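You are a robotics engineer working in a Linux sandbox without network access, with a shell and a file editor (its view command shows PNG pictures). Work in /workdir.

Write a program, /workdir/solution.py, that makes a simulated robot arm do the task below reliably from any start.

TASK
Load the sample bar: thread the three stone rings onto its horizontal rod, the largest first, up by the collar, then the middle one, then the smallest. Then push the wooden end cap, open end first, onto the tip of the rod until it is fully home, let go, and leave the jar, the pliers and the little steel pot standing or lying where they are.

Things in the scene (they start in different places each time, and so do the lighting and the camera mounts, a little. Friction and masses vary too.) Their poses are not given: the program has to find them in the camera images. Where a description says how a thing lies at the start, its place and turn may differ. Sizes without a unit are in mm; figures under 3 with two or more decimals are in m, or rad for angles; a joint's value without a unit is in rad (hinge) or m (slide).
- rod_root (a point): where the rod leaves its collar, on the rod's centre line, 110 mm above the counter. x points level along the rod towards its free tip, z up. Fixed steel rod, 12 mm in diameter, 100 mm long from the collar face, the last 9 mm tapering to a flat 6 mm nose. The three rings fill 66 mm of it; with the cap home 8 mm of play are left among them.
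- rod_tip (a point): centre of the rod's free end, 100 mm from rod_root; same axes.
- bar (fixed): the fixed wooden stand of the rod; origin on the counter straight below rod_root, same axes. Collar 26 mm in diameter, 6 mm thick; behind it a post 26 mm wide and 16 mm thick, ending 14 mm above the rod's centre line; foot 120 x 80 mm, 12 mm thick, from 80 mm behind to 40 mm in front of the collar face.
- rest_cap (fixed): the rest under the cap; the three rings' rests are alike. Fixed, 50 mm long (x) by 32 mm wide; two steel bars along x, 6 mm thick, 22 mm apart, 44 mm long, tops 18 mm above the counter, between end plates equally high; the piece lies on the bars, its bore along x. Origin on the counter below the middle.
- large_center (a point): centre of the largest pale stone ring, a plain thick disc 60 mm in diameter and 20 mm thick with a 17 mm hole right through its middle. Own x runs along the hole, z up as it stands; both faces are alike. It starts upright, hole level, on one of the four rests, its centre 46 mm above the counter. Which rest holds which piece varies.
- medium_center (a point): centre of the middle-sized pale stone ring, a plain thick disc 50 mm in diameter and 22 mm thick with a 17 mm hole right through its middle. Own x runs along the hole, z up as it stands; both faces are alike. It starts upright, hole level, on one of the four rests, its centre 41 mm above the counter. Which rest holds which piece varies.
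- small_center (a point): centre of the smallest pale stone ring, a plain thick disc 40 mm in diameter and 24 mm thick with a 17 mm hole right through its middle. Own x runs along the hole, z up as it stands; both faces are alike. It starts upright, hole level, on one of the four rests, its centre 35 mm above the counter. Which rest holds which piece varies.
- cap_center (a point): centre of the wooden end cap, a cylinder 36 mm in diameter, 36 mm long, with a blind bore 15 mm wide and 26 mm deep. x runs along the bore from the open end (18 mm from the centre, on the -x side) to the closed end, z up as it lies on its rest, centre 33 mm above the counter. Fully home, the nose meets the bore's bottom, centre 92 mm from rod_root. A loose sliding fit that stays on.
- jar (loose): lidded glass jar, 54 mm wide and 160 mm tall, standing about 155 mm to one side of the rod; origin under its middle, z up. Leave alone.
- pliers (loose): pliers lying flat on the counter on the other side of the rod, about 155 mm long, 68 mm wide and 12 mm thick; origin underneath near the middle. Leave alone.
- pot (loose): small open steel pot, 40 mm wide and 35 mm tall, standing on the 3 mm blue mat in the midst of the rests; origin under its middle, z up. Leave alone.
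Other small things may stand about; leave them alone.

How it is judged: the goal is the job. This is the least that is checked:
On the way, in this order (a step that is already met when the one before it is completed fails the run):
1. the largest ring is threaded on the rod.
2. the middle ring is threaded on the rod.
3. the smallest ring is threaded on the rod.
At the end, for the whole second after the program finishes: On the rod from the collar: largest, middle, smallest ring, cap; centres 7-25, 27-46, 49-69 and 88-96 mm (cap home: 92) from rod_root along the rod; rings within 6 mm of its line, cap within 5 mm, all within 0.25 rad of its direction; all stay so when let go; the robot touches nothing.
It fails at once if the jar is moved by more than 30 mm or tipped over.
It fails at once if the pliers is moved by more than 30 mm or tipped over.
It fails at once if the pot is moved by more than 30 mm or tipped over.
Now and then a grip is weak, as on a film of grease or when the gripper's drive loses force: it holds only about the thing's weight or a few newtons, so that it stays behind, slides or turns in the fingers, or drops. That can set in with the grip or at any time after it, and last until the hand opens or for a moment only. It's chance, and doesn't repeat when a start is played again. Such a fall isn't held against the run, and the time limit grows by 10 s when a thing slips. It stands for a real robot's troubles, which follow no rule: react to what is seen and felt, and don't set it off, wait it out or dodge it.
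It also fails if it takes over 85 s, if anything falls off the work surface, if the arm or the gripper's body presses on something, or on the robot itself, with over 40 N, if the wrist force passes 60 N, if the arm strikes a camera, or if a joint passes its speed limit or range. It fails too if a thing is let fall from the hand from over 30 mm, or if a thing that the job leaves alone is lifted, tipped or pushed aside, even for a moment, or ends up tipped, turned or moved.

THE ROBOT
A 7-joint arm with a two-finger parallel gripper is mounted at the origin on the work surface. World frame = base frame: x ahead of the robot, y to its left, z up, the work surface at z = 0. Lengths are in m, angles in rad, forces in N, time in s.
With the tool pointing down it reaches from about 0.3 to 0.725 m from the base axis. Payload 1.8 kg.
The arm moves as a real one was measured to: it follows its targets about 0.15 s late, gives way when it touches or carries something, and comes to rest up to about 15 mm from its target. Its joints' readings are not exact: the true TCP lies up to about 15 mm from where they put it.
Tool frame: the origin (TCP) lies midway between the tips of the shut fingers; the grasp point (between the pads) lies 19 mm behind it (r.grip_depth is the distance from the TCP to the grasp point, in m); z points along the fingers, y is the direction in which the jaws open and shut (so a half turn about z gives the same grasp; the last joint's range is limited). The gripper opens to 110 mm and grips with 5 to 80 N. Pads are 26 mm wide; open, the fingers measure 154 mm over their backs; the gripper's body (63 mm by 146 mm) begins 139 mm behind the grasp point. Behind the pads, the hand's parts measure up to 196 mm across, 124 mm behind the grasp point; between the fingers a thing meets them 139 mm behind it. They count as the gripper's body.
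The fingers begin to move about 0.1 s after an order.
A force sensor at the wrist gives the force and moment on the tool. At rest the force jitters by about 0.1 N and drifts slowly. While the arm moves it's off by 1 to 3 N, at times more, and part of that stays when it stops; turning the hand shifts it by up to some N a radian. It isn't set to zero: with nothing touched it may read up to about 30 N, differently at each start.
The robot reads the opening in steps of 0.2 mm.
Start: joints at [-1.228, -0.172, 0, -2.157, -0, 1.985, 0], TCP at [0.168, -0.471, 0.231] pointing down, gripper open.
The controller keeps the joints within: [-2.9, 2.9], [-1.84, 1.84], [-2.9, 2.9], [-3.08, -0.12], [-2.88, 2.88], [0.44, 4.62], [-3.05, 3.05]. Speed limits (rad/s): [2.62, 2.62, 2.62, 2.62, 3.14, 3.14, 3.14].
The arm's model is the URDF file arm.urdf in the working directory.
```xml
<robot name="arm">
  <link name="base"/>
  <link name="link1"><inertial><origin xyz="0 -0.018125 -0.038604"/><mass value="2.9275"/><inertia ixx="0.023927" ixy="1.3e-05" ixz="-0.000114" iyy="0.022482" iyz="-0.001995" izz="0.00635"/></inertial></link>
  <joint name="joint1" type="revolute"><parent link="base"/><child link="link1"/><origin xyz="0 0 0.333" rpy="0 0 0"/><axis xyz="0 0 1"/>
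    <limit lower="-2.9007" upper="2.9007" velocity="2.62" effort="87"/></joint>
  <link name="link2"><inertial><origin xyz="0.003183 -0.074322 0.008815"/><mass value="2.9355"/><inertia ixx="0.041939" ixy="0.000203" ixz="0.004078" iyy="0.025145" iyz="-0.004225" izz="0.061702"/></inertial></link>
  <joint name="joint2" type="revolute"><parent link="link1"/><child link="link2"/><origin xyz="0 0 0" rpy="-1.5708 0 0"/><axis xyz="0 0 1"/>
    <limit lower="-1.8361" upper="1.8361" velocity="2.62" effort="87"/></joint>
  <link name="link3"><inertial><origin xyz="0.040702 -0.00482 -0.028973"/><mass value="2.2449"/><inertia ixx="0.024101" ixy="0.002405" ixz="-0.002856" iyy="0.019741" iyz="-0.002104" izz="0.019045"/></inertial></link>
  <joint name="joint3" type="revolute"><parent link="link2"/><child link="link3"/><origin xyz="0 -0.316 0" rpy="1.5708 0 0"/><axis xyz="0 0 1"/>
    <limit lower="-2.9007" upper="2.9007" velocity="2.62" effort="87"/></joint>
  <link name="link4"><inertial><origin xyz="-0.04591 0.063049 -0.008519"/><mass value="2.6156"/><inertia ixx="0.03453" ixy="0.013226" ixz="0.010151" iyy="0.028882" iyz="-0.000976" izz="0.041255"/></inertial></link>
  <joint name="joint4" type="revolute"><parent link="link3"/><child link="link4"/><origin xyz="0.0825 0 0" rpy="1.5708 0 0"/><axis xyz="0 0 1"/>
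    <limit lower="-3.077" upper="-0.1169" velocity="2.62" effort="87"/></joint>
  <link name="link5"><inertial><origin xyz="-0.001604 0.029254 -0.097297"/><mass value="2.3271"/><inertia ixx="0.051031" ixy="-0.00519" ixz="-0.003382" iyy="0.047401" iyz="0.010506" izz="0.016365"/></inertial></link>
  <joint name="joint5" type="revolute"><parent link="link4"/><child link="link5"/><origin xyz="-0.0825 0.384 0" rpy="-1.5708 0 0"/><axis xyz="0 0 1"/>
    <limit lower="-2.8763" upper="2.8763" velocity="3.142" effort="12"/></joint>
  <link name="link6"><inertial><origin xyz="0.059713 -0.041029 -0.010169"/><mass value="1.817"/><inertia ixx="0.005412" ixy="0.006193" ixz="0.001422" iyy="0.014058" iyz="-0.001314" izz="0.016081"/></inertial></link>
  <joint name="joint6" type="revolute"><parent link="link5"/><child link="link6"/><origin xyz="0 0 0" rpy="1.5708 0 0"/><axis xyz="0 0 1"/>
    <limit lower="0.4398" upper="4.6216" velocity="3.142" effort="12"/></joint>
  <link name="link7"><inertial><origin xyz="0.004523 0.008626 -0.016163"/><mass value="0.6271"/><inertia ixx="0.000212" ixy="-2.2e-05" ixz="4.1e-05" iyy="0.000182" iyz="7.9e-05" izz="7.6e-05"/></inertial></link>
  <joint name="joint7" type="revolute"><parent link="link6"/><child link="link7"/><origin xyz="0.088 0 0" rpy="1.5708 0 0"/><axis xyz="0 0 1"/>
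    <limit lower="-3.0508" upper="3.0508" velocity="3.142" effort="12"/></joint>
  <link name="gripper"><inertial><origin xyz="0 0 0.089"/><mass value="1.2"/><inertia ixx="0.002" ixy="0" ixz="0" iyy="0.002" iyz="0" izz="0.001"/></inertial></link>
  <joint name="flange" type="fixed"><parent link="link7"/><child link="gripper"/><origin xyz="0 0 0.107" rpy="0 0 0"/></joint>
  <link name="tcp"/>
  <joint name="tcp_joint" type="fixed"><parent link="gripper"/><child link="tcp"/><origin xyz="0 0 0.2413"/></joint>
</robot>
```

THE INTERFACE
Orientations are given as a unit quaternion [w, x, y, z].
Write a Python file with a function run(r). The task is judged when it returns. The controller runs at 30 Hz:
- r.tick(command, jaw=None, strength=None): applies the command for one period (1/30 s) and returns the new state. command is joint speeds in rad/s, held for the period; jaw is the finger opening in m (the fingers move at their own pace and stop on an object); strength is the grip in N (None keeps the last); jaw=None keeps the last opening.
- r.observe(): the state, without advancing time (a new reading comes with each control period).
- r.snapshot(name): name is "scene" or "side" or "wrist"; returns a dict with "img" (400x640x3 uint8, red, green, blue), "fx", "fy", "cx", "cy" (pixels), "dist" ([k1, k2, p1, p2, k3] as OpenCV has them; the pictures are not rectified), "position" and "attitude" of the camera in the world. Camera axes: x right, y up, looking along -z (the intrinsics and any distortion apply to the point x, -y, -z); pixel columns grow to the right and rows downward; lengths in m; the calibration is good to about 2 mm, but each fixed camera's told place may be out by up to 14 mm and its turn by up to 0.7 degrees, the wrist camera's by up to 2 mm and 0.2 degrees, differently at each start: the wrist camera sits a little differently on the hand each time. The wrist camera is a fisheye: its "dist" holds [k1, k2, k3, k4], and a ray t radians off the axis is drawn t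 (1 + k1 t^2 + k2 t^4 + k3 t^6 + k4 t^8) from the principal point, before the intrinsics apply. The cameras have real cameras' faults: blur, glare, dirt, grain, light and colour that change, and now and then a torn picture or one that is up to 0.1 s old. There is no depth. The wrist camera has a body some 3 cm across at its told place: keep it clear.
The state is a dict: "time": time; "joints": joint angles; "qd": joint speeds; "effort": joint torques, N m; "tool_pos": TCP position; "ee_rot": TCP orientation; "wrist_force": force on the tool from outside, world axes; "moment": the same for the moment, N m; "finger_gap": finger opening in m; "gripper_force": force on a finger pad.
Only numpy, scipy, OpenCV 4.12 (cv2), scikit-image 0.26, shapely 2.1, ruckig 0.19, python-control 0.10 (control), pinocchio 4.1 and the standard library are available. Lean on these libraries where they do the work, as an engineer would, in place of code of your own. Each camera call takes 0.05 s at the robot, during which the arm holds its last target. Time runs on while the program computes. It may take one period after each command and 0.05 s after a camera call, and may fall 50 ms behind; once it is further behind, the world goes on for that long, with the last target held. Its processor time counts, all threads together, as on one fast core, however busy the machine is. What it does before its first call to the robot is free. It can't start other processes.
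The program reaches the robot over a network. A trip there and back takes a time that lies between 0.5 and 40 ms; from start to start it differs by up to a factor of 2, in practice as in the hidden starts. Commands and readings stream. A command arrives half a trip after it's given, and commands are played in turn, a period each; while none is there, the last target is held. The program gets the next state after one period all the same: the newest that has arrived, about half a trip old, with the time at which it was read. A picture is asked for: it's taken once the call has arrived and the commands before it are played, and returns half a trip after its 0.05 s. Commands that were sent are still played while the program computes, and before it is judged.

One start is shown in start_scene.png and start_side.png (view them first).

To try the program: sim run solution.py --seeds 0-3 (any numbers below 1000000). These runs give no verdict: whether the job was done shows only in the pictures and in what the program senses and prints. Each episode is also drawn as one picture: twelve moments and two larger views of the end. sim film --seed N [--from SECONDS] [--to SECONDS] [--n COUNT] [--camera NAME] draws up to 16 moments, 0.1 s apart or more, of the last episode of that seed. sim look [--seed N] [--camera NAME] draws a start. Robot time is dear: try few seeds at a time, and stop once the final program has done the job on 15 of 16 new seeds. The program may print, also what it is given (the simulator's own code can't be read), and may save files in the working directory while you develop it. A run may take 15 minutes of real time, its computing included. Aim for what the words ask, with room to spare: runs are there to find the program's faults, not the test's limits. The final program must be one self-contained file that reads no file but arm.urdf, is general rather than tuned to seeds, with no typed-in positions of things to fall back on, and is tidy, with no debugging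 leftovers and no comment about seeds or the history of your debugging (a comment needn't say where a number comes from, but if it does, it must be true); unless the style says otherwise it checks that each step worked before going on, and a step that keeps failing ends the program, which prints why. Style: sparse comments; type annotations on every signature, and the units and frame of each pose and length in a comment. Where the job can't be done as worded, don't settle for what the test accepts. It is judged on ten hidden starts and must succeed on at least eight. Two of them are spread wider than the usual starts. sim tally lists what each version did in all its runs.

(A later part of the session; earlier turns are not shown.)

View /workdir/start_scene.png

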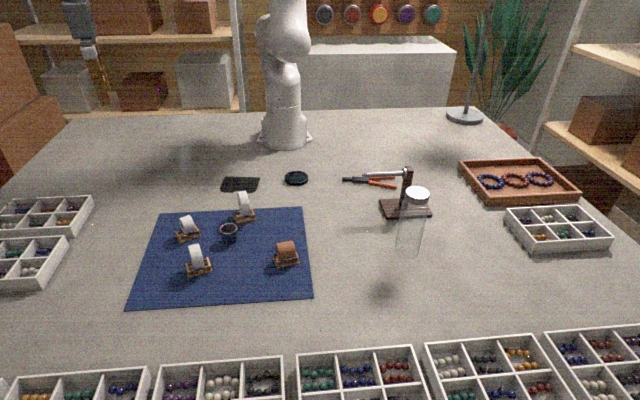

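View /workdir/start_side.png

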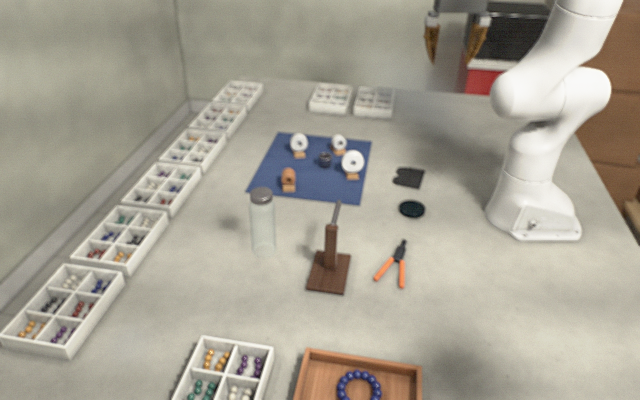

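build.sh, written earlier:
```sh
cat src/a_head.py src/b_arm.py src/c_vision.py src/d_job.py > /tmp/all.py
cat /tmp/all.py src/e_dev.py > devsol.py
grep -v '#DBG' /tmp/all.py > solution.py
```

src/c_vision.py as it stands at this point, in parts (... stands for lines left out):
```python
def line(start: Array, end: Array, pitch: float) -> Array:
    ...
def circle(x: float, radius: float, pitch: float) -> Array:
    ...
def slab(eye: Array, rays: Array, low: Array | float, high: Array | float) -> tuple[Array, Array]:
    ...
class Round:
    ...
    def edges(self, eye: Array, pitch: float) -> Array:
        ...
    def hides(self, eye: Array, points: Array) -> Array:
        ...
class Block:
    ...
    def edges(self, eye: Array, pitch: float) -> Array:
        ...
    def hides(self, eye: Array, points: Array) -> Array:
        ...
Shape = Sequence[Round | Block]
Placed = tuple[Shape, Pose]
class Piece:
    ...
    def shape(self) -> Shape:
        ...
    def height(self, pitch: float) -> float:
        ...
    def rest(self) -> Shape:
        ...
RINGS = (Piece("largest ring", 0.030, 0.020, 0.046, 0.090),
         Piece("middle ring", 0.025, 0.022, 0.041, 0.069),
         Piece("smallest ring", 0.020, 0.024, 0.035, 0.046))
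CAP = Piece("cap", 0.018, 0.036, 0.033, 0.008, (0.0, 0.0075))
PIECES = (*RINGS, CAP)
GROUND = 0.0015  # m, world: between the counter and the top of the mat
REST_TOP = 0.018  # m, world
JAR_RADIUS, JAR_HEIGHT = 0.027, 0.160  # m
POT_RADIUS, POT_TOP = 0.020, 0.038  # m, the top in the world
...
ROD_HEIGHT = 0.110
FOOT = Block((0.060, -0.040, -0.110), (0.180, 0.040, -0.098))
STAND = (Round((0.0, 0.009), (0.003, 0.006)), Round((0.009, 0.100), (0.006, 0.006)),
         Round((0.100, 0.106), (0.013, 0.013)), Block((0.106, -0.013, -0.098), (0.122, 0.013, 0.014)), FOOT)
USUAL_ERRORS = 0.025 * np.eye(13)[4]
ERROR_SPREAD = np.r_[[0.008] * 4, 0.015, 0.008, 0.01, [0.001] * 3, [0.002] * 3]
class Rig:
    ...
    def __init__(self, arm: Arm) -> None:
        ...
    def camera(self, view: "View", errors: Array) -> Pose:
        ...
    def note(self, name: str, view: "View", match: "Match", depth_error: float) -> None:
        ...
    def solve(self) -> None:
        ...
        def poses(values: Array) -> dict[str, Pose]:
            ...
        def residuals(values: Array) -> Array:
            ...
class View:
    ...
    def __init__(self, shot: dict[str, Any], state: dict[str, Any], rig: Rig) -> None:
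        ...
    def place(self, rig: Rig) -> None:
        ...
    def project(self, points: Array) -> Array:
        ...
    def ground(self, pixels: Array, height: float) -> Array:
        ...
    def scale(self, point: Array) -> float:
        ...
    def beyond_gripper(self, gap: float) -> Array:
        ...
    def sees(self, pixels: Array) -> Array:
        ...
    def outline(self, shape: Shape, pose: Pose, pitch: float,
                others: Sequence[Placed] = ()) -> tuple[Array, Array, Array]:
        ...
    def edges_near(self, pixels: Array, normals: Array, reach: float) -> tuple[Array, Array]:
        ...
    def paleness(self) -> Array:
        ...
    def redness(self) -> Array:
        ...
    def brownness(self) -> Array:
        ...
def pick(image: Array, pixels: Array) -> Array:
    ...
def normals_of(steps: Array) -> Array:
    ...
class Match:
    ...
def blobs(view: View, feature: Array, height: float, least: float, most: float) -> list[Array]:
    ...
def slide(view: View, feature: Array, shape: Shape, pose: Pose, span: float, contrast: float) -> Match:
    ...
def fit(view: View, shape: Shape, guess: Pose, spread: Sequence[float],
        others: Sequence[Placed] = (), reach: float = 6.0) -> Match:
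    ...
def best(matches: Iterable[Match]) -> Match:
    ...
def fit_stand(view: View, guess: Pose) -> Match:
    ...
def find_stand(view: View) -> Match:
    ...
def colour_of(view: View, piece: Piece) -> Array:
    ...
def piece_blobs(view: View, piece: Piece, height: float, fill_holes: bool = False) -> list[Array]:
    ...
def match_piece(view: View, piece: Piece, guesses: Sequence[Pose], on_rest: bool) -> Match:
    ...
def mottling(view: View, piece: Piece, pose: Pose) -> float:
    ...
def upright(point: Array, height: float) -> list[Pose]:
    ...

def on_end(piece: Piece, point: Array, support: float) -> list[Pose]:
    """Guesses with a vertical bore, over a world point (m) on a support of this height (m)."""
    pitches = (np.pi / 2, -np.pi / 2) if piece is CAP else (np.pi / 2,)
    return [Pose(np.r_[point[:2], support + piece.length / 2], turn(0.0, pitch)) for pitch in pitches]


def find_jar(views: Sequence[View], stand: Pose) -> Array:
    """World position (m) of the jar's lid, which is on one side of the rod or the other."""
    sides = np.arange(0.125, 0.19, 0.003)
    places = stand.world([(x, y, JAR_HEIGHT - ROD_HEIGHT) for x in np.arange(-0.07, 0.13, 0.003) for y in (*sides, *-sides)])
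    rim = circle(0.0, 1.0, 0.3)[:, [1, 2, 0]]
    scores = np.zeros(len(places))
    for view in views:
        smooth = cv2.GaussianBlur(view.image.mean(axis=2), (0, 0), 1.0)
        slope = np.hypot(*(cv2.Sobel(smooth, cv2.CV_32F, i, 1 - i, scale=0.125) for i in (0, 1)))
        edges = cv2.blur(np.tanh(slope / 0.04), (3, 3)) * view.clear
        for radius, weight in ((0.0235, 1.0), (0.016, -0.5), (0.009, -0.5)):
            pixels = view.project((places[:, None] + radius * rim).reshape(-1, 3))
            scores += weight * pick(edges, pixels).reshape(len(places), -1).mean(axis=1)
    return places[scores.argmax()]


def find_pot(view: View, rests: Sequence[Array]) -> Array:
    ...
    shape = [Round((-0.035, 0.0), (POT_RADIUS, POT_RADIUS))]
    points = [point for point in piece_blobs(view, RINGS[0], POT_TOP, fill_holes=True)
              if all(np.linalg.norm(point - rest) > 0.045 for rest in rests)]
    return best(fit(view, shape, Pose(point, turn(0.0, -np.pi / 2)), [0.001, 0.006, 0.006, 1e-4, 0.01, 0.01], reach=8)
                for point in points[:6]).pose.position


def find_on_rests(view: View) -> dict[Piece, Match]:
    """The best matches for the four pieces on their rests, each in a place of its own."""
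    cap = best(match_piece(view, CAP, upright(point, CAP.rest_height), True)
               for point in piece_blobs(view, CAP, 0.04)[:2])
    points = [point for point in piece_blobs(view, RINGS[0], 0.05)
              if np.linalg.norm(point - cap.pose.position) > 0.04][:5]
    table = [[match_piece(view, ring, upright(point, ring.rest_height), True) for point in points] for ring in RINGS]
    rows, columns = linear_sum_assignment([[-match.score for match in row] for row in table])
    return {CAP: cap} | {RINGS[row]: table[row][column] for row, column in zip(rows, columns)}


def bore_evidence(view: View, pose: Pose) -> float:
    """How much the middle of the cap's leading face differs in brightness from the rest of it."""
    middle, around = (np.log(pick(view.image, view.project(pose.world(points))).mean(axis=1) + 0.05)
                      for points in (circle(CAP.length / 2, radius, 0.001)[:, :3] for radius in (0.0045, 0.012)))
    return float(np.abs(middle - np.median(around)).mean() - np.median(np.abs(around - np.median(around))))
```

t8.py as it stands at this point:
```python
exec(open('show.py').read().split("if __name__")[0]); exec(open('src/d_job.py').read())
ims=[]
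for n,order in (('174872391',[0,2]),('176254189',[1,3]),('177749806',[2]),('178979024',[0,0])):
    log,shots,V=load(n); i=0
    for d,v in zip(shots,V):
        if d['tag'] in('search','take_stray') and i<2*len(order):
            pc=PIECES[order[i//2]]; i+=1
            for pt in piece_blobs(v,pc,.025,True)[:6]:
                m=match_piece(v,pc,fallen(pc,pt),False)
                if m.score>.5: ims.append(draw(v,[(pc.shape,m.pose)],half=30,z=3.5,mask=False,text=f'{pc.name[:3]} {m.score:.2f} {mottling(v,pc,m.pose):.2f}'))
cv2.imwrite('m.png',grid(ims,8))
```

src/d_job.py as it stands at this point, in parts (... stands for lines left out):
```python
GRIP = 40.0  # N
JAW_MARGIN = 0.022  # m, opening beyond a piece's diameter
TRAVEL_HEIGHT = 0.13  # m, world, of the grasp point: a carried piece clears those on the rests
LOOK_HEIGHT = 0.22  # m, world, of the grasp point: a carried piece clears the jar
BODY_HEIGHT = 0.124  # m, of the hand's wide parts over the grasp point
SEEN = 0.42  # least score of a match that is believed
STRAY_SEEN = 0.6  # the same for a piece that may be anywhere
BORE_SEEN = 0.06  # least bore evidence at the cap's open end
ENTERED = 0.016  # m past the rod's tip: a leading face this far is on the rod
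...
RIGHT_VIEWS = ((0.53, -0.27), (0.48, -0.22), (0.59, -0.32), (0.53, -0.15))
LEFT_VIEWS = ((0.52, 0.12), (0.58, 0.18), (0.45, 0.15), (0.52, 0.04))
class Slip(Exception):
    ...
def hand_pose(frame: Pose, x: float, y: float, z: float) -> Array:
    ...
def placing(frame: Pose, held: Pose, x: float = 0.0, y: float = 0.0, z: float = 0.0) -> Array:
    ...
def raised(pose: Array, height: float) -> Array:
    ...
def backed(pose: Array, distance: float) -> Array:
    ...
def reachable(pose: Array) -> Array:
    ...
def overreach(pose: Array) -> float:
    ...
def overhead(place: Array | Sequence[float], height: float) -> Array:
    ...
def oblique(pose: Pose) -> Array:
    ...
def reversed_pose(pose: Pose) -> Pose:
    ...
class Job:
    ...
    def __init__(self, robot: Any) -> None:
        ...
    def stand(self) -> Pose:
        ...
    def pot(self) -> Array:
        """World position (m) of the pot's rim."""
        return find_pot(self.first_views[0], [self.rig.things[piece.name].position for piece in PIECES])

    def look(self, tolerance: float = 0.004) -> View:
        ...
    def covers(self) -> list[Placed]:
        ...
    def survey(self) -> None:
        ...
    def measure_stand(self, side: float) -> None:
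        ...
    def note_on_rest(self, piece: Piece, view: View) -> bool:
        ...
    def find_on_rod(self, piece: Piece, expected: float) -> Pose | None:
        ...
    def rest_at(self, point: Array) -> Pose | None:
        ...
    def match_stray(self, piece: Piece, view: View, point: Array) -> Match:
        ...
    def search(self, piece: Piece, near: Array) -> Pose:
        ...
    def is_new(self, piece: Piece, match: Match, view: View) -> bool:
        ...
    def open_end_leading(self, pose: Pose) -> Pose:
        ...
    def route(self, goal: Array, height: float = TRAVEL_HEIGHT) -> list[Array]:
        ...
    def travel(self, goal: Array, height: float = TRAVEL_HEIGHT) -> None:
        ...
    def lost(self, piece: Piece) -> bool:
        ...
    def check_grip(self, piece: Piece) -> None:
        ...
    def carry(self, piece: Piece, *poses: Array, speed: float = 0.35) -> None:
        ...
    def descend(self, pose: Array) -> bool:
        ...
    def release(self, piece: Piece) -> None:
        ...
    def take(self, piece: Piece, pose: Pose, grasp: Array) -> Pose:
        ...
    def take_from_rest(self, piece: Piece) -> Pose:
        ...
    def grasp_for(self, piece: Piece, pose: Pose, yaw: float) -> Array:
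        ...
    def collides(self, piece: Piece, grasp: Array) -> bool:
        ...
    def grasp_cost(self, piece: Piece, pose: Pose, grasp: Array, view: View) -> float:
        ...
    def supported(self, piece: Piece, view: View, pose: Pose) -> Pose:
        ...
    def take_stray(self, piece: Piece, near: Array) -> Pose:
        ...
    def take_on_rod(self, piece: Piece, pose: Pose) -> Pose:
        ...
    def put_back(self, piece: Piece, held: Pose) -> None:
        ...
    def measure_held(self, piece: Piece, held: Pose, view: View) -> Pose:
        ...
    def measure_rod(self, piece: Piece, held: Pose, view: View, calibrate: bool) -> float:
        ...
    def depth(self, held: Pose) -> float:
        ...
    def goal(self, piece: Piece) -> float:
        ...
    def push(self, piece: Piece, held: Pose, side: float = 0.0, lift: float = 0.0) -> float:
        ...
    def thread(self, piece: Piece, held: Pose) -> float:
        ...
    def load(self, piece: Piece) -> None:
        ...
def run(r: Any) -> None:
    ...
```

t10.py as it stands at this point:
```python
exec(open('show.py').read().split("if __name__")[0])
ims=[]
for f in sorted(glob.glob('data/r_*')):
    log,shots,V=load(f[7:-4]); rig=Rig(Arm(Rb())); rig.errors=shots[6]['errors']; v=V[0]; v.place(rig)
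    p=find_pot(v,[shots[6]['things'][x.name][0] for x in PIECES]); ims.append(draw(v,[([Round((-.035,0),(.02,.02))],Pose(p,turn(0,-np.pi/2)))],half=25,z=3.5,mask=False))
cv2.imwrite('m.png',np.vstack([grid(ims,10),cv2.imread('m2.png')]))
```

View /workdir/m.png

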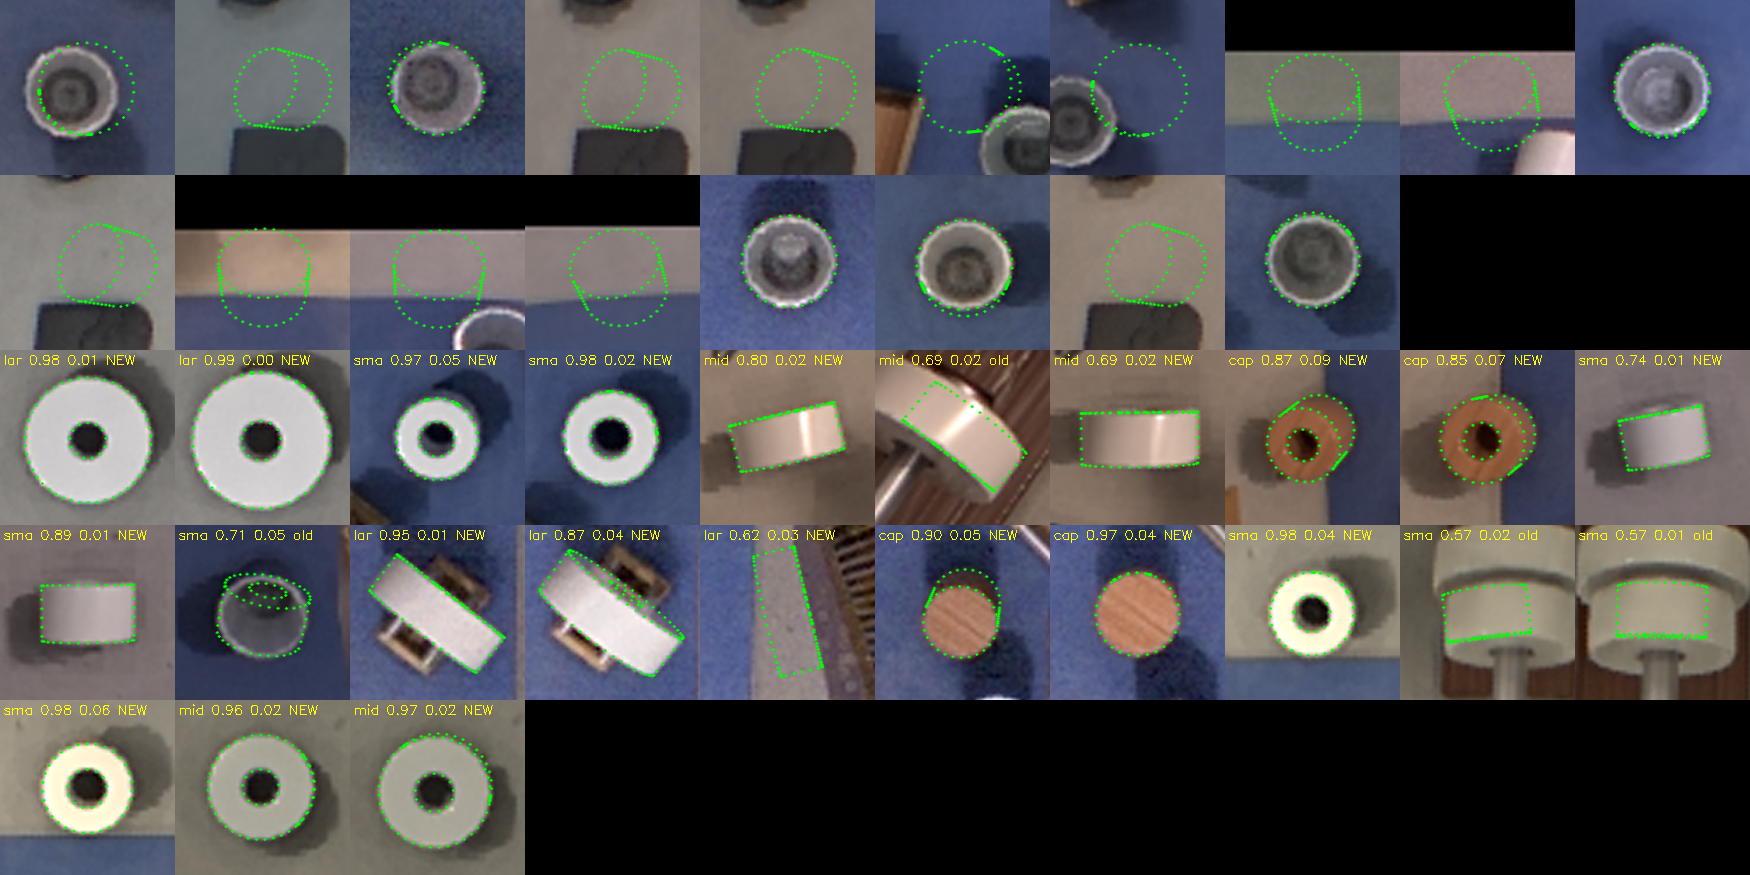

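```bash
cd /workdir; python3 - <<'E'
def cut(s,a,b,new):
    i=s.index(a); j=s.index(b,i); return s[:i]+new+s[j:]
v=open('src/c_vision.py').read()
v=cut(v,"def find_jar","def find_on_rests",'''def around(view: View, image: Array, places: Array, radius: float) -> Array:
    """Values of an image on a level circle of this radius (m) about each world point (m)."""
    points = places[:, None] + circle(0.0, radius, 0.3 * radius)[:, [1, 2, 0]]
    return pick(image, view.project(points.reshape(-1, 3))).reshape(len(places), -1)


def find_jar(views: Sequence[View], stand: Pose) -> Array:
    """World position (m) of the jar's lid: a plain disc on one side of the rod or the other."""
    sides = np.arange(0.125, 0.19, 0.003)
    places = stand.world([(x, y, JAR_HEIGHT - ROD_HEIGHT)
                          for x in np.arange(-0.07, 0.15, 0.003) for y in (*sides, *-sides)])
    scores = np.zeros(len(places))
    for view in views:
        smooth = cv2.GaussianBlur(view.image.mean(axis=2), (0, 0), 1.0)
        slope = np.hypot(*(cv2.Sobel(smooth, cv2.CV_32F, i, 1 - i, scale=0.125) for i in (0, 1)))
        edges = cv2.blur(np.tanh(slope / 0.04), (3, 3)) * view.clear
        for radius, weight in ((0.0235, 1.0), (0.016, -0.5), (0.009, -0.5)):
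            scores += weight * around(view, edges, places, radius).mean(axis=1)
    return places[scores.argmax()]


def find_pot(view: View, rests: Array) -> Array:
    """World position (m) of the pot's rim: a pale circle among the rests (m, world)."""
    grid = np.mgrid[-0.24:0.24:0.004, -0.24:0.24:0.004].reshape(2, -1).T
    places = np.c_[grid + rests.mean(axis=0)[:2], np.full(len(grid), POT_TOP)]
    places = places[np.linalg.norm(places[:, None] - rests, axis=2).min(axis=1) > 0.045]
    rim = around(view, cv2.dilate(view.paleness, np.ones((3, 3), np.uint8)), places, POT_RADIUS - 0.001)
    steps = np.tanh((rim - around(view, view.paleness, places, POT_RADIUS + 0.006)) / 0.3)
    return places[(steps.mean(axis=1) - steps.std(axis=1)).argmax()]


''')
v=v.replace("middle, around = (np.log","middle, face = (np.log").replace("np.abs(middle - np.median(around)).mean() - np.median(np.abs(around - np.median(around)))","np.abs(middle - np.median(face)).mean() - np.median(np.abs(face - np.median(face)))")
open('src/c_vision.py','w').write(v)
d=open('src/d_job.py').read()
d=d.replace("self.first_views[0], [self.rig.things[piece.name].position for piece in PIECES])","self.first_views[0], np.array([self.rig.things[piece.name].position for piece in PIECES]))")
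open('src/d_job.py','w').write(d)
E
sed -i "s/find_pot(v,\(\[.*PIECES\]\))/find_pot(v,np.array(\1))/; s/^cv2.imwrite.*/cv2.imwrite('m.png',grid(ims,12))/" t10.py
sed -i "s/^    p=find_pot/    [x.place(rig) for x in V[1:4]]; j=find_jar(V[1:4],Pose(*shots[6]['things']['stand'])); ims.append(draw(V[3],[([Round((0,.001),(.0235,.0235))],Pose(j,turn(0,np.pi\/2)))],half=50,z=1.75,mask=False))\n&/" t10.py; python3 t10.py; sh build.sh
```

View /workdir/m.png

```bash
cd /workdir; cat solution.py | sed -n '/^GRIP/,$p'; awk 'length>120{print FILENAME": "FNR": "length}' solution.py
```

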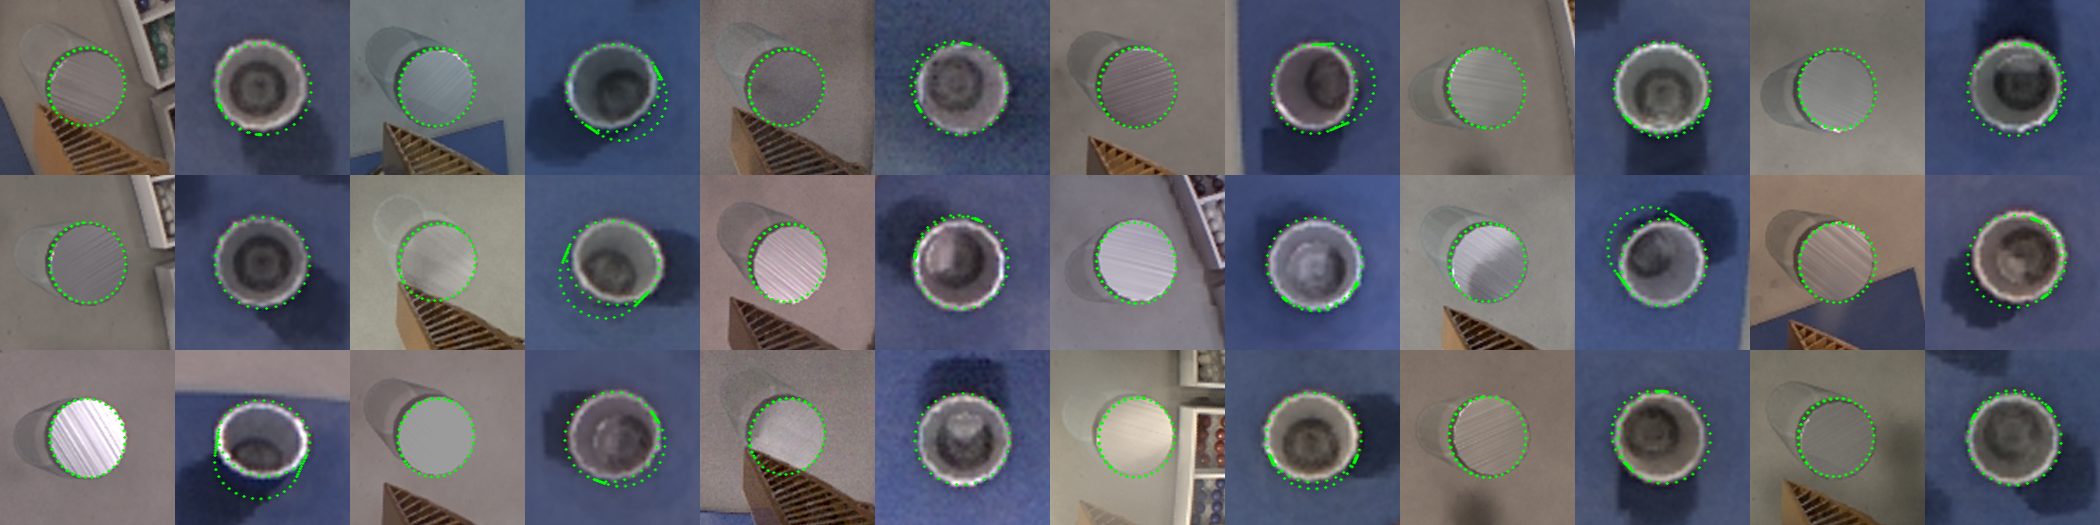

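```text
GRIP = 40.0  # N
JAW_MARGIN = 0.022  # m, opening beyond a piece's diameter
TRAVEL_HEIGHT = 0.13  # m, world, of the grasp point: a carried piece clears those on the rests
LOOK_HEIGHT = 0.22  # m, world, of the grasp point: a carried piece clears the jar
BODY_HEIGHT = 0.124  # m, of the hand's wide parts over the grasp point
SEEN = 0.42  # least score of a match that is believed
STRAY_SEEN = 0.6  # the same for a piece that may be anywhere
BORE_SEEN = 0.06  # least bore evidence at the cap's open end
ENTERED = 0.016  # m past the rod's tip: a leading face this far is on the rod
# Viewpoints (m, world x and y of the grasp point) over the right and the left half of the arm's reach.
RIGHT_VIEWS = ((0.53, -0.27), (0.48, -0.22), (0.59, -0.32), (0.53, -0.15))
LEFT_VIEWS = ((0.52, 0.12), (0.58, 0.18), (0.45, 0.15), (0.52, 0.04))


class Slip(Exception):
    """The piece is not, or no longer, in the hand."""


def hand_pose(frame: Pose, x: float, y: float, z: float) -> Array:
    """Hand pose (m, rad, world) pointing down, offset from a frame along its heading, sideways and up."""
    return np.r_[frame.position + turn(frame.yaw) @ [x, y, z], frame.yaw, 0.0]


def placing(frame: Pose, held: Pose, x: float = 0.0, y: float = 0.0, z: float = 0.0) -> Array:
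    """Hand pose (m, rad, world) that lines a held piece up with a level frame, its centre at x, y, z (m) in it."""
    return np.r_[frame.world([x, y, z]) - turn(frame.yaw, -held.pitch) @ held.position, frame.yaw, -held.pitch]


def raised(pose: Array, height: float) -> Array:
    """A hand pose at no less than this height (m, world)."""
    return np.r_[pose[:2], max(pose[2], height), pose[3:]]


def backed(pose: Array, distance: float) -> Array:
    """A hand pose drawn back along the fingers by distance (m)."""
    return np.r_[pose[:3] + distance * turn(*pose[3:])[:, 2], pose[3:]]


def reachable(pose: Array) -> Array:
    """The same hand pose, its yaw counted from the arm's bearing as the last joint needs it."""
    bearing = np.arctan2(pose[1], pose[0])
    return np.r_[pose[:3], bearing + wrap(pose[3] - bearing), pose[4]]


def overreach(pose: Array) -> float:
    """How far (m) a hand pose puts the wrist outside the band in which the arm moves well."""
    radius = np.hypot(*backed(pose, 0.33)[:2])
    return max(0.0, radius - 0.73, 0.33 - radius)


def overhead(place: Array | Sequence[float], height: float) -> Array:
    """Hand pose (m, rad, world) pointing down from this height, as near to x, y as the arm reaches."""
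    radius = np.hypot(*place)
    return np.r_[np.multiply(place, np.clip(radius, 0.33, 0.7) / radius), height, np.pi / 2, 0.0]


def oblique(pose: Pose) -> Array:
    """Hand pose (m, rad, world) from which the camera sees a level piece's leading face."""
    start = reachable(hand_pose(pose, 0, 0, 0))
    bearing = np.arctan2(start[1], start[0])
    yaws = np.linspace(start[3], bearing + np.copysign(np.pi / 2, start[3] - bearing), 12)
    return min((backed(np.r_[pose.position, yaw, 0.4], 0.19) for yaw in yaws), key=overreach)


def reversed_pose(pose: Pose) -> Pose:
    return pose.compose(Pose(np.zeros(3), turn(np.pi)))


class Job:
    """The steps of the task. "held" is a piece's pose in the hand's frame; other poses are in the world."""

    def __init__(self, robot: Any) -> None:
        self.robot = robot
        self.arm = Arm(robot)
        self.rig = Rig(self.arm)
        self.jar: Array | None = None  # m, world
        self.first_views: list[View] = []
        self.threaded: dict[Piece, Pose] = {}

    @property
    def stand(self) -> Pose:
        return self.rig.things["stand"]

    @cached_property
    def pot(self) -> Array:
        """World position (m) of the pot's rim."""
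        return find_pot(self.first_views[0], np.array([self.rig.things[piece.name].position for piece in PIECES]))

    def look(self, tolerance: float = 0.004) -> View:
        """A wrist picture, taken at rest within tolerance (m) of the hand's pose."""
        self.arm.settle(tolerance)
        return View(self.robot.snapshot("wrist"), self.arm.state, self.rig)

    def covers(self) -> list[Placed]:
        """What may hide a piece on the rod."""
        return [(STAND[2:4], self.stand), *((piece.shape, pose) for piece, pose in self.threaded.items())]

    # Finding things

    def survey(self) -> None:
        """Finds the pieces, the stand and the jar, and calibrates the arm on them."""
        tries = []
        for place in RIGHT_VIEWS:
            self.arm.move(np.r_[place, LOOK_HEIGHT, np.pi / 2, 0.12], speed=0.7)
            view = self.look()
            found = find_on_rests(view)
            worst = min(found[piece].score if piece in found else 0.0 for piece in PIECES)
            tries.append((worst, view, found))
            if worst > 0.62:
                break
        worst, view, found = max(tries, key=lambda entry: entry[0])
        if worst < 0.5:
            raise Failure("the four pieces are not all to be seen on their rests")
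        self.first_views.append(view)
        for piece, match in found.items():
            self.rig.things[piece.name] = Pose(np.r_[match.pose.position[:2], piece.rest_height],
                                               turn(match.pose.yaw % np.pi))
            self.note_on_rest(piece, view)

        for place in LEFT_VIEWS:
            self.arm.move(overhead(place, LOOK_HEIGHT), speed=0.6)
            view = self.look()
            match = find_stand(view)
            if match.score > SEEN:
                break
        else:
            raise Failure("the stand is not to be seen")
        self.first_views.append(view)
        self.rig.things["stand"] = Pose(np.r_[match.pose.position[:2], ROD_HEIGHT], turn(match.pose.yaw))
        self.rig.note("stand", view, match, 0.005)
        for side in (0.075, -0.065):
            self.measure_stand(side)
        for view in self.first_views:
            view.place(self.rig)
        self.jar = find_jar(self.first_views[1:], self.stand)

    def measure_stand(self, side: float) -> None:
        """Adds a view of the stand from this far (m) to the side of the rod."""
        for along in (0.0, 0.03, -0.03):
            self.arm.move(hand_pose(self.stand, along, side, 0.09))
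            view = self.look()
            match = fit_stand(view, self.stand)
            if match.score > SEEN:
                self.first_views.append(view)
                self.rig.note("stand", view, match, 0.004)
                self.rig.solve()
                return
        raise Failure("the stand cannot be measured")

    def note_on_rest(self, piece: Piece, view: View) -> bool:
        match = fit(view, piece.shape, self.rig.things[piece.name], [0.004, 0.004, 0.002, 1e-4, 0.02, 0.08])
        if match.score > SEEN:
            self.rig.note(piece.name, view, match, 0.008)
        return match.score > SEEN

    def find_on_rod(self, piece: Piece, expected: float) -> Pose | None:
        """Looks for a piece hanging on the rod, first at the expected depth (m past the tip)."""
        deepest = min(piece.home, expected + 0.012)
        for depths in ([min(expected, piece.home)], np.arange(deepest, -0.01, -0.005)):
            view = self.look()
            match = best(fit(view, piece.shape, self.stand.shifted(depth, 0, 0.006 - max(piece.holes)),
                             [0.003, 0.001, 3e-4, 1e-4, 0.04, 0.04], self.covers(), reach=4) for depth in depths)
            if match.score > SEEN:
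                return match.pose
        return None

    def rest_at(self, point: Array) -> Pose | None:
        """The starting pose of the piece whose rest is at a world point (m), if there is one."""
        poses = (self.rig.things[piece.name] for piece in PIECES)
        return next((pose for pose in poses if np.linalg.norm((point - pose.position)[:2]) < 0.028), None)

    def match_stray(self, piece: Piece, view: View, point: Array) -> Match:
        """The best match near a world point (m) for a piece that is on a rest or has fallen."""
        matches = [match_piece(view, piece, upright(point, GROUND + piece.radius) + on_end(piece, point, GROUND), False)]
        rest = self.rest_at(point)
        if rest is not None:
            if np.linalg.norm((matches[0].pose.position - rest.position)[:2]) < 0.018:
                matches.clear()
            seated = Pose(np.r_[rest.position[:2], piece.rest_height], rest.rotation)
            matches += [match_piece(view, piece, [seated], True),
                        match_piece(view, piece, on_end(piece, point, REST_TOP), False)]
        plain = 0.14 if piece is CAP else 0.09
        return best(Match(match.pose, match.score - 3 * max(0.0, mottling(view, piece, match.pose) - plain))
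                    for match in matches)

    def search(self, piece: Piece, near: Array) -> Pose:
        """Finds a piece that has left the hand near a world point (m)."""
        known = [self.pot] + [self.rig.things[other.name].position for other in PIECES[PIECES.index(piece) + 1:]]
        middle = self.stand.world([-0.06, 0, 0])[:2] - [0, 0.08]
        for place in (near[:2] - [0, 0.08], middle, RIGHT_VIEWS[0], (0.38, -0.08), (0.66, -0.05), LEFT_VIEWS[1]):
            self.travel(overhead(place, LOOK_HEIGHT), LOOK_HEIGHT)
            view = self.look()
            points = [point for point in piece_blobs(view, piece, 0.025, fill_holes=True)
                      if all(np.linalg.norm((point - other)[:2]) > 0.03 for other in known)]
            matches = sorted((self.match_stray(piece, view, point) for point in points[:8]), key=lambda match: -match.score)
            for match in matches:
                if match.score > STRAY_SEEN and self.is_new(piece, match, view):
                    return match.pose
        raise Failure(f"the {piece.name} is nowhere to be seen")

    def is_new(self, piece: Piece, match: Match, view: View) -> bool:
        """False for a match to something else: a threaded ring, or a thing that was there from the start."""
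        centre = match.pose.position
        if any(ring.shape[0].hides(pose.local(view.camera.position), pose.local(centre[None]))[0]
               for ring, pose in self.threaded.items()):
            return False
        if self.rest_at(centre) is not None:
            return True
        before = best(match_piece(old, piece, [match.pose], False) for old in self.first_views)
        return before.score < 0.8 * match.score

    def open_end_leading(self, pose: Pose) -> Pose:
        """The pose of the cap lying on its side, turned end for end if its bore is at the other end."""
        ends = []
        for end in (pose, reversed_pose(pose)):
            self.travel(oblique(end))
            view = self.look()
            evidence = bore_evidence(view, fit(view, CAP.shape, end, [0.004, 0.004, 0.002, 1e-4, 0.02, 0.08]).pose)
            ends.append((evidence, end))
            if evidence > BORE_SEEN:
                break
        return max(ends, key=lambda entry: entry[0])[1]

    # Moving

    def route(self, goal: Array, height: float = TRAVEL_HEIGHT) -> list[Array]:
        """Hand poses that lead to a goal at no less than height (m), and higher past the jar or the stand."""
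        start, goal = self.arm.pose, reachable(goal)
        way = LineString([start[:2], goal[:2]])
        if way.distance(Point(self.stand.world([0.07, 0, 0])[:2])) < 0.115:
            height = max(height, 0.175)
        if way.distance(Point(self.jar[:2])) < 0.11:
            height = max(height, LOOK_HEIGHT)
        if max(abs(start[4]), abs(goal[4])) > 0.45:
            height = max(height, LOOK_HEIGHT + 0.02)
        return [raised(pose, height) for pose in (start, goal) if pose[2] < height - 0.012] + [goal]

    def travel(self, goal: Array, height: float = TRAVEL_HEIGHT) -> None:
        self.arm.move(*self.route(goal, height), speed=0.55)

    def lost(self, piece: Piece) -> bool:
        return self.arm.state["finger_gap"] < 2 * piece.radius - 0.014

    def check_grip(self, piece: Piece) -> None:
        if self.lost(piece):
            raise Slip(f"the {piece.name} is not in the hand")

    def carry(self, piece: Piece, *poses: Array, speed: float = 0.35) -> None:
        zero = self.arm.force()
        arrived = self.arm.move(*poses, speed=speed,
                                stop=lambda: self.lost(piece) or np.linalg.norm(self.arm.force(2) - zero) > 20)
        self.check_grip(piece)
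        if not arrived:
            raise Failure(f"the hand snagged while carrying the {piece.name}")

    def descend(self, pose: Array) -> bool:
        """Lowers the hand to a pose; False if it met something on the way and drew back."""
        zero = self.arm.force()
        if not self.arm.move(reachable(pose), speed=0.15, stop=lambda: np.linalg.norm(self.arm.force() - zero) > 7):
            self.arm.move(backed(self.arm.pose, 0.01), speed=0.2)
            return False
        self.arm.settle(0.001)
        return True

    # Gripping

    def release(self, piece: Piece) -> None:
        self.arm.jaw = 2 * piece.radius + JAW_MARGIN
        self.arm.hold(0.3, learn=False)

    def take(self, piece: Piece, pose: Pose, grasp: Array) -> Pose:
        """Lowers the hand and shuts it on a piece, afresh if the pads feel slack; returns the piece as held."""
        if not self.descend(grasp):
            raise Slip(f"the fingers met something beside the {piece.name}")
        for tries_left in (2, 1, 0):
            self.arm.jaw, self.arm.strength = 0.0, GRIP
            self.arm.hold(0.4, learn=False)
            if not -0.009 < self.arm.state["finger_gap"] - 2 * piece.radius < 0.003:
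                raise Slip(f"the fingers did not shut on the {piece.name}")
            if self.arm.state["gripper_force"] > GRIP / 2 or not tries_left:
                break
            self.release(piece)
        held = self.arm.hand().relative(pose)
        return Pose(held.position * [1, 0, 1], turn(0.0, np.arctan2(-held.axis[2], held.axis[0])))

    def take_from_rest(self, piece: Piece) -> Pose:
        self.arm.jaw = 2 * piece.radius + JAW_MARGIN
        start = self.rig.things[piece.name]
        if piece is CAP:
            start = self.open_end_leading(start)
        self.travel(hand_pose(start, 0, 0, 0.05))
        for _ in range(3):
            view = self.look()
            if self.note_on_rest(piece, view):
                self.rig.solve()
                view.place(self.rig)
                spread = [0.002, 0.002, 1e-4, 1e-4, 1e-3, 0.05]
                pose = fit(view, piece.shape, self.rig.things[piece.name], spread, reach=3).pose
                if pose.axis @ start.axis < 0:
                    pose = reversed_pose(pose)
                near_jar = np.linalg.norm((pose.position - self.jar)[:2]) < 0.14
                lowest = JAR_HEIGHT - BODY_HEIGHT + 0.005 if near_jar else 0.0
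                return self.take(piece, pose, raised(hand_pose(pose, 0, 0, 0), lowest))
        raise Slip(f"the {piece.name} is not on its rest")

    def grasp_for(self, piece: Piece, pose: Pose, yaw: float) -> Array:
        """Hand pose (m, rad, world) across a piece's diameter, tilted part of the way if its bore is steep."""
        dip = np.arctan2(-pose.axis[2], pose.axis @ turn(yaw)[:, 0])
        pitch = dip - np.clip(dip, -0.75, 0.95)
        tips_below = self.robot.grip_depth * np.cos(pitch) + 0.011 * abs(np.sin(pitch))
        back = max(0.0, tips_below + 0.004 - piece.height(pose.pitch)) / max(np.cos(pitch), 0.5)
        return reachable(backed(np.r_[pose.position, yaw, pitch], back))

    def collides(self, piece: Piece, grasp: Array) -> bool:
        """Whether the open hand would touch the jar, the pot or the stand at a hand pose."""
        half = piece.radius + JAW_MARGIN / 2
        fingers = [(x, side * (half + 0.25 * (z + 0.02)), z)
                   for x in (-0.013, 0, 0.013) for side in (-1, 1) for z in np.arange(-0.02, 0.12, 0.015)]
        body = [(x, y, z) for x in (-0.032, 0, 0.032) for y in np.linspace(-0.09, 0.09, 9) for z in (BODY_HEIGHT, 0.16)]
        camera = (0.095, -0.018, 0.19)
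        points = Pose(grasp[:3], turn(*grasp[3:])).world([*fingers, *body, camera])
        for top, radius in ((self.jar, JAR_RADIUS + 0.015), (self.pot, POT_RADIUS + 0.006)):
            if ((np.linalg.norm((points - top)[:, :2], axis=1) < radius) & (points[:, 2] < top[2] + 0.008)).any():
                return True
        x, y, z = self.stand.local(points).T
        girth = 0.038 if self.threaded else 0.022
        return bool(((x > -0.01) & (x < 0.13) & (np.abs(y) < girth) & (z < girth) & ((z > -girth) | (x > 0.095))).any())

    def grasp_cost(self, piece: Piece, pose: Pose, grasp: Array, view: View) -> float:
        """Grows with a grasp's misfit, its awkwardness and the clutter under the fingertips."""
        misfit = abs(pose.axis @ turn(grasp[3])[:, 1])
        if misfit > 0.2 or abs(grasp[4]) > 0.95 or self.collides(piece, grasp):
            return np.inf
        half = piece.radius + JAW_MARGIN / 2
        tips = [(x, side * y, 0) for x in np.linspace(-0.014, 0.014, 9) + np.linspace(0, 0.035 * np.sin(grasp[4]), 9)
                for y in np.linspace(half - 0.004, half + 0.012, 6) for side in (-1, 1)]
        colours = pick(view.image, view.project(Pose(np.r_[pose.position[:2], 0.012], turn(grasp[3])).world(tips)))
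        tints = colours / (colours.sum(axis=1)[:, None] + 0.1)
        clutter = sum(weight * np.abs(values - np.median(values, axis=0)).mean()
                      for weight, values in ((48, tints), (2, colours)))
        swing = abs(grasp[3] - np.arctan2(grasp[1], grasp[0]))
        return (clutter + 2 * misfit + 20 * overreach(grasp) + 5 * max(0.0, swing - 2.5)
                + 0.15 * abs(grasp[3] - self.stand.yaw))

    def supported(self, piece: Piece, view: View, pose: Pose) -> Pose:
        """Refits a stray piece at the height that its support gives it, unless it seems to lie higher."""
        free = fit(view, piece.shape, pose, [0.01, 0.01, 0.01, 1e-4, 0.2, 0.2]).pose
        height = GROUND + piece.height(free.pitch)
        if self.rest_at(free.position) is not None and abs(free.pitch) < 0.2:
            height = min(height, piece.rest_height, key=lambda option: abs(option - free.position[2]))
        if free.position[2] > height + 0.008:
            return free
        return Pose(view.ground(view.project(free.position[None]), height)[0], free.rotation)

    def take_stray(self, piece: Piece, near: Array) -> Pose:
        """Finds and grips a piece that left the hand near a world point (m); returns it as held."""
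        pose = self.search(piece, near)
        self.travel(overhead(pose.position[:2] - [0, 0.04], 0.195))
        view = self.look()
        match = self.match_stray(piece, view, pose.position)
        if match.score < STRAY_SEEN:
            raise Slip(f"the {piece.name} is not where it was seen")
        pose = self.supported(piece, view, match.pose)
        low, high = sorted((pose, reversed_pose(pose)), key=lambda end: end.axis[2])
        if abs(pose.pitch) > 0.8:
            ends = [high if piece is CAP and bore_evidence(view, high) > BORE_SEEN else low]
        else:
            ends = [self.open_end_leading(low if low.yaw > 0 else high)] if piece is CAP else [low, high]
        options = [(end, self.grasp_for(piece, end, end.yaw + angle))
                   for end in ends for angle in np.arange(0, 6.2, np.pi / 12)]
        pose, grasp = min(options, key=lambda option: self.grasp_cost(piece, *option, view))
        if np.isinf(self.grasp_cost(piece, pose, grasp, view)) or overreach(grasp) > 0.035:
            raise Failure(f"the {piece.name} lies where the hand cannot take it safely")
        self.travel(raised(grasp, pose.position[2] + 0.07))
        return self.take(piece, pose, grasp)

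    def take_on_rod(self, piece: Piece, pose: Pose) -> Pose:
        self.arm.jaw = 2 * piece.radius + JAW_MARGIN
        grasp = hand_pose(self.stand, *self.stand.local(pose.position))
        self.travel(backed(grasp, 0.055))
        return self.take(piece, Pose(pose.position, self.stand.rotation), grasp)

    def put_back(self, piece: Piece, held: Pose) -> None:
        """Sets a held piece down on its rest."""
        pose = placing(self.rig.things[piece.name], held, z=0.002)
        self.arm.move(*self.route(raised(pose, pose[2] + 0.04)), speed=0.35)
        self.descend(pose)

    # Threading

    def measure_held(self, piece: Piece, held: Pose, view: View) -> Pose:
        """Updates a held piece from a picture."""
        self.check_grip(piece)
        spread = [0.003, 0.002, 0.003, 1e-4, 0.03, 0.02]
        match = fit(view, piece.shape, view.hand.compose(held), spread, self.covers(), reach=4)
        if match.score < 0.5:
            spread[:5] = 0.004, 0.002, 0.006, 1e-4, 0.12
            shifted = best(fit(view, piece.shape, view.hand.compose(Pose(held.position + [x, 0, z], turn(0, held.pitch + pitch))),
                               spread, self.covers())
                           for x, z in ((0, 0), (0, -0.012), (-0.008, 0)) for pitch in (-0.6, -0.3, 0, 0.3, 0.6))
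            if shifted.score > match.score + 0.12:
                match = shifted
        seen = view.hand.relative(match.pose)
        if match.score < 0.35:
            return held
        # A picture tells the direction of the piece well and its distance poorly.
        ray = seen.position - view.mount.position
        noise = 0.0003**2 * np.eye(3) + 0.003**2 * np.outer(ray, ray) / (ray @ ray)
        change = seen.position - held.position
        prior = np.diag([0.0007, 0.002, 0.0005])**2
        if change @ np.linalg.solve(prior + noise, change) > 9:
            prior = np.diag([0.005, 0.002, 0.008])**2
        pitch = seen.pitch if abs(seen.pitch - held.pitch) > 0.06 else held.pitch
        return Pose(held.position + prior @ np.linalg.solve(prior + noise, change), turn(0.0, pitch))

    def measure_rod(self, piece: Piece, held: Pose, view: View, calibrate: bool) -> float:
        """How far (m) to the side the rod appears from where it is believed to be."""
        covers = [*self.covers()[1:], (piece.shape, view.hand.compose(held))]
        if calibrate:
            match = fit(view, STAND, self.stand, [0.003, 0.003, 0.002, 0.006, 0.006, 0.01], covers, reach=5)
            if match.score > SEEN:
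                self.rig.note("stand", view, match, 0.004)
                self.rig.solve()
                view.place(self.rig)
        match = fit(view, STAND, self.stand, [0.001, 0.002, 1e-4, 0.003, 0.002, 0.004], covers, reach=4)
        return float(self.stand.local(match.pose.position)[1]) if match.score > 0.35 else 0.0

    def depth(self, held: Pose) -> float:
        """How far (m) a held piece's centre is past the rod's tip."""
        return float(self.stand.local(self.arm.hand().world(held.position))[0])

    def goal(self, piece: Piece) -> float:
        """Depth (m) for a piece; a ring stops where the pads, which are wider, would meet the one before."""
        if piece in (RINGS[0], CAP):
            return piece.home
        before = RINGS[RINGS.index(piece) - 1]
        face = self.stand.local(self.threaded[before].position)[0] - before.length / 2
        return float(np.clip(face - 0.0135, piece.home - 0.004, piece.home - 0.002))

    def push(self, piece: Piece, held: Pose, side: float = 0.0, lift: float = 0.0) -> float:
        """Slides a held piece along the rod, yielding sideways, until it is there or stopped; returns its depth (m)."""
        goal = self.goal(piece) + (0.012 if piece is CAP else 0.0)
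        zero = self.arm.force(5)
        place = np.array([self.depth(held), side, lift])  # m, stand's frame
        speed = 0.0
        while place[0] < goal:
            self.check_grip(piece)
            force = (self.arm.force() - zero) @ self.stand.rotation
            if force[0] < -5 or np.linalg.norm(force) > 12:
                break
            entering = place[0] + piece.length / 2 < 0.012
            wanted = 0.03 if entering or piece is CAP else min(0.08, 0.02 + 3 * (goal - place[0]))
            speed += np.clip(wanted - speed, -0.3 * DT, 0.3 * DT)
            place += DT * np.r_[speed, 0.004 * (force[1:] - np.clip(force[1:], -1.2, 1.2))]
            self.arm.step(placing(self.stand, held, *place), learn=np.linalg.norm(force) < 1.5)
        self.arm.hold(0.1, learn=False)
        reached = self.depth(held)
        if place[0] > reached + 0.002:
            self.arm.move(placing(self.stand, held, reached + 0.001, *place[1:]), speed=0.1)
        return reached

    def thread(self, piece: Piece, held: Pose) -> float:
        """Brings a held piece onto the rod; returns its depth (m)."""
        ready = -piece.length / 2 - 0.016
        lane = np.clip(self.stand.local(self.arm.pose[:3])[0], -0.11, ready - 0.03)
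        self.carry(piece, *self.route(placing(self.stand, held, lane, 0, 0.02)), placing(self.stand, held, ready))
        for attempt, lift in enumerate((0.0, 0.0, 0.004, -0.004)):
            view = self.look(0.002)
            held = self.measure_held(piece, held, view)
            side = self.measure_rod(piece, held, view, calibrate=attempt == 0)
            self.carry(piece, placing(self.stand, held, ready + 0.009, side, lift), speed=0.1)
            self.arm.settle(0.0008, 0.4)
            if self.push(piece, held, side, lift) + piece.length / 2 > ENTERED:
                held = self.measure_held(piece, held, self.look())
                if self.depth(held) + piece.length / 2 > ENTERED:
                    return self.depth(held)
            print(f"the {piece.name} did not go onto the rod")
            self.carry(piece, placing(self.stand, held, ready), speed=0.1)
        self.put_back(piece, held)
        raise Slip(f"the {piece.name} is back on its rest")

    def load(self, piece: Piece) -> None:
        """Puts a piece in its place on the rod, taking it up again from wherever it gets left."""
        hanging: Pose | None = None
        near = self.rig.things[piece.name].position
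        for attempt in range(5):
            try:
                if hanging is not None:
                    depth = self.push(piece, self.take_on_rod(piece, hanging))
                else:
                    depth = self.thread(piece, self.take_stray(piece, near) if attempt else self.take_from_rest(piece))
            except Slip as slip:
                print(slip)
                self.arm.stop()
                depth = self.stand.local(self.arm.hand().position)[0]
            near = self.arm.hand().position
            self.release(piece)
            hanging = None
            if np.all(np.abs(self.stand.local(near) - [0.04, 0, 0]) < [0.06, 0.03, 0.04]):
                self.arm.move(backed(self.arm.pose, 0.055), speed=0.3)
                hanging = self.find_on_rod(piece, depth)
            if hanging is not None:
                short = self.goal(piece) - self.stand.local(hanging.position)[0]
                if short < (0.0032 if piece is CAP else 0.006):
                    self.threaded[piece] = hanging
                    return
                print(f"the {piece.name} is {1000 * short:.0f} mm short of its place")
        raise Failure(f"the {piece.name} is not in its place after five tries")


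def run(r: Any) -> None:
    job = Job(r)
    try:
        job.survey()
        for piece in PIECES:
            job.load(piece)
    except Failure as failure:
        print(f"Stopped: {failure}.")
    else:
        print("Done: the three rings and the cap are on the rod.")
solution.py: 856: 121
solution.py: 877: 124
solution.py: 1080: 130
```

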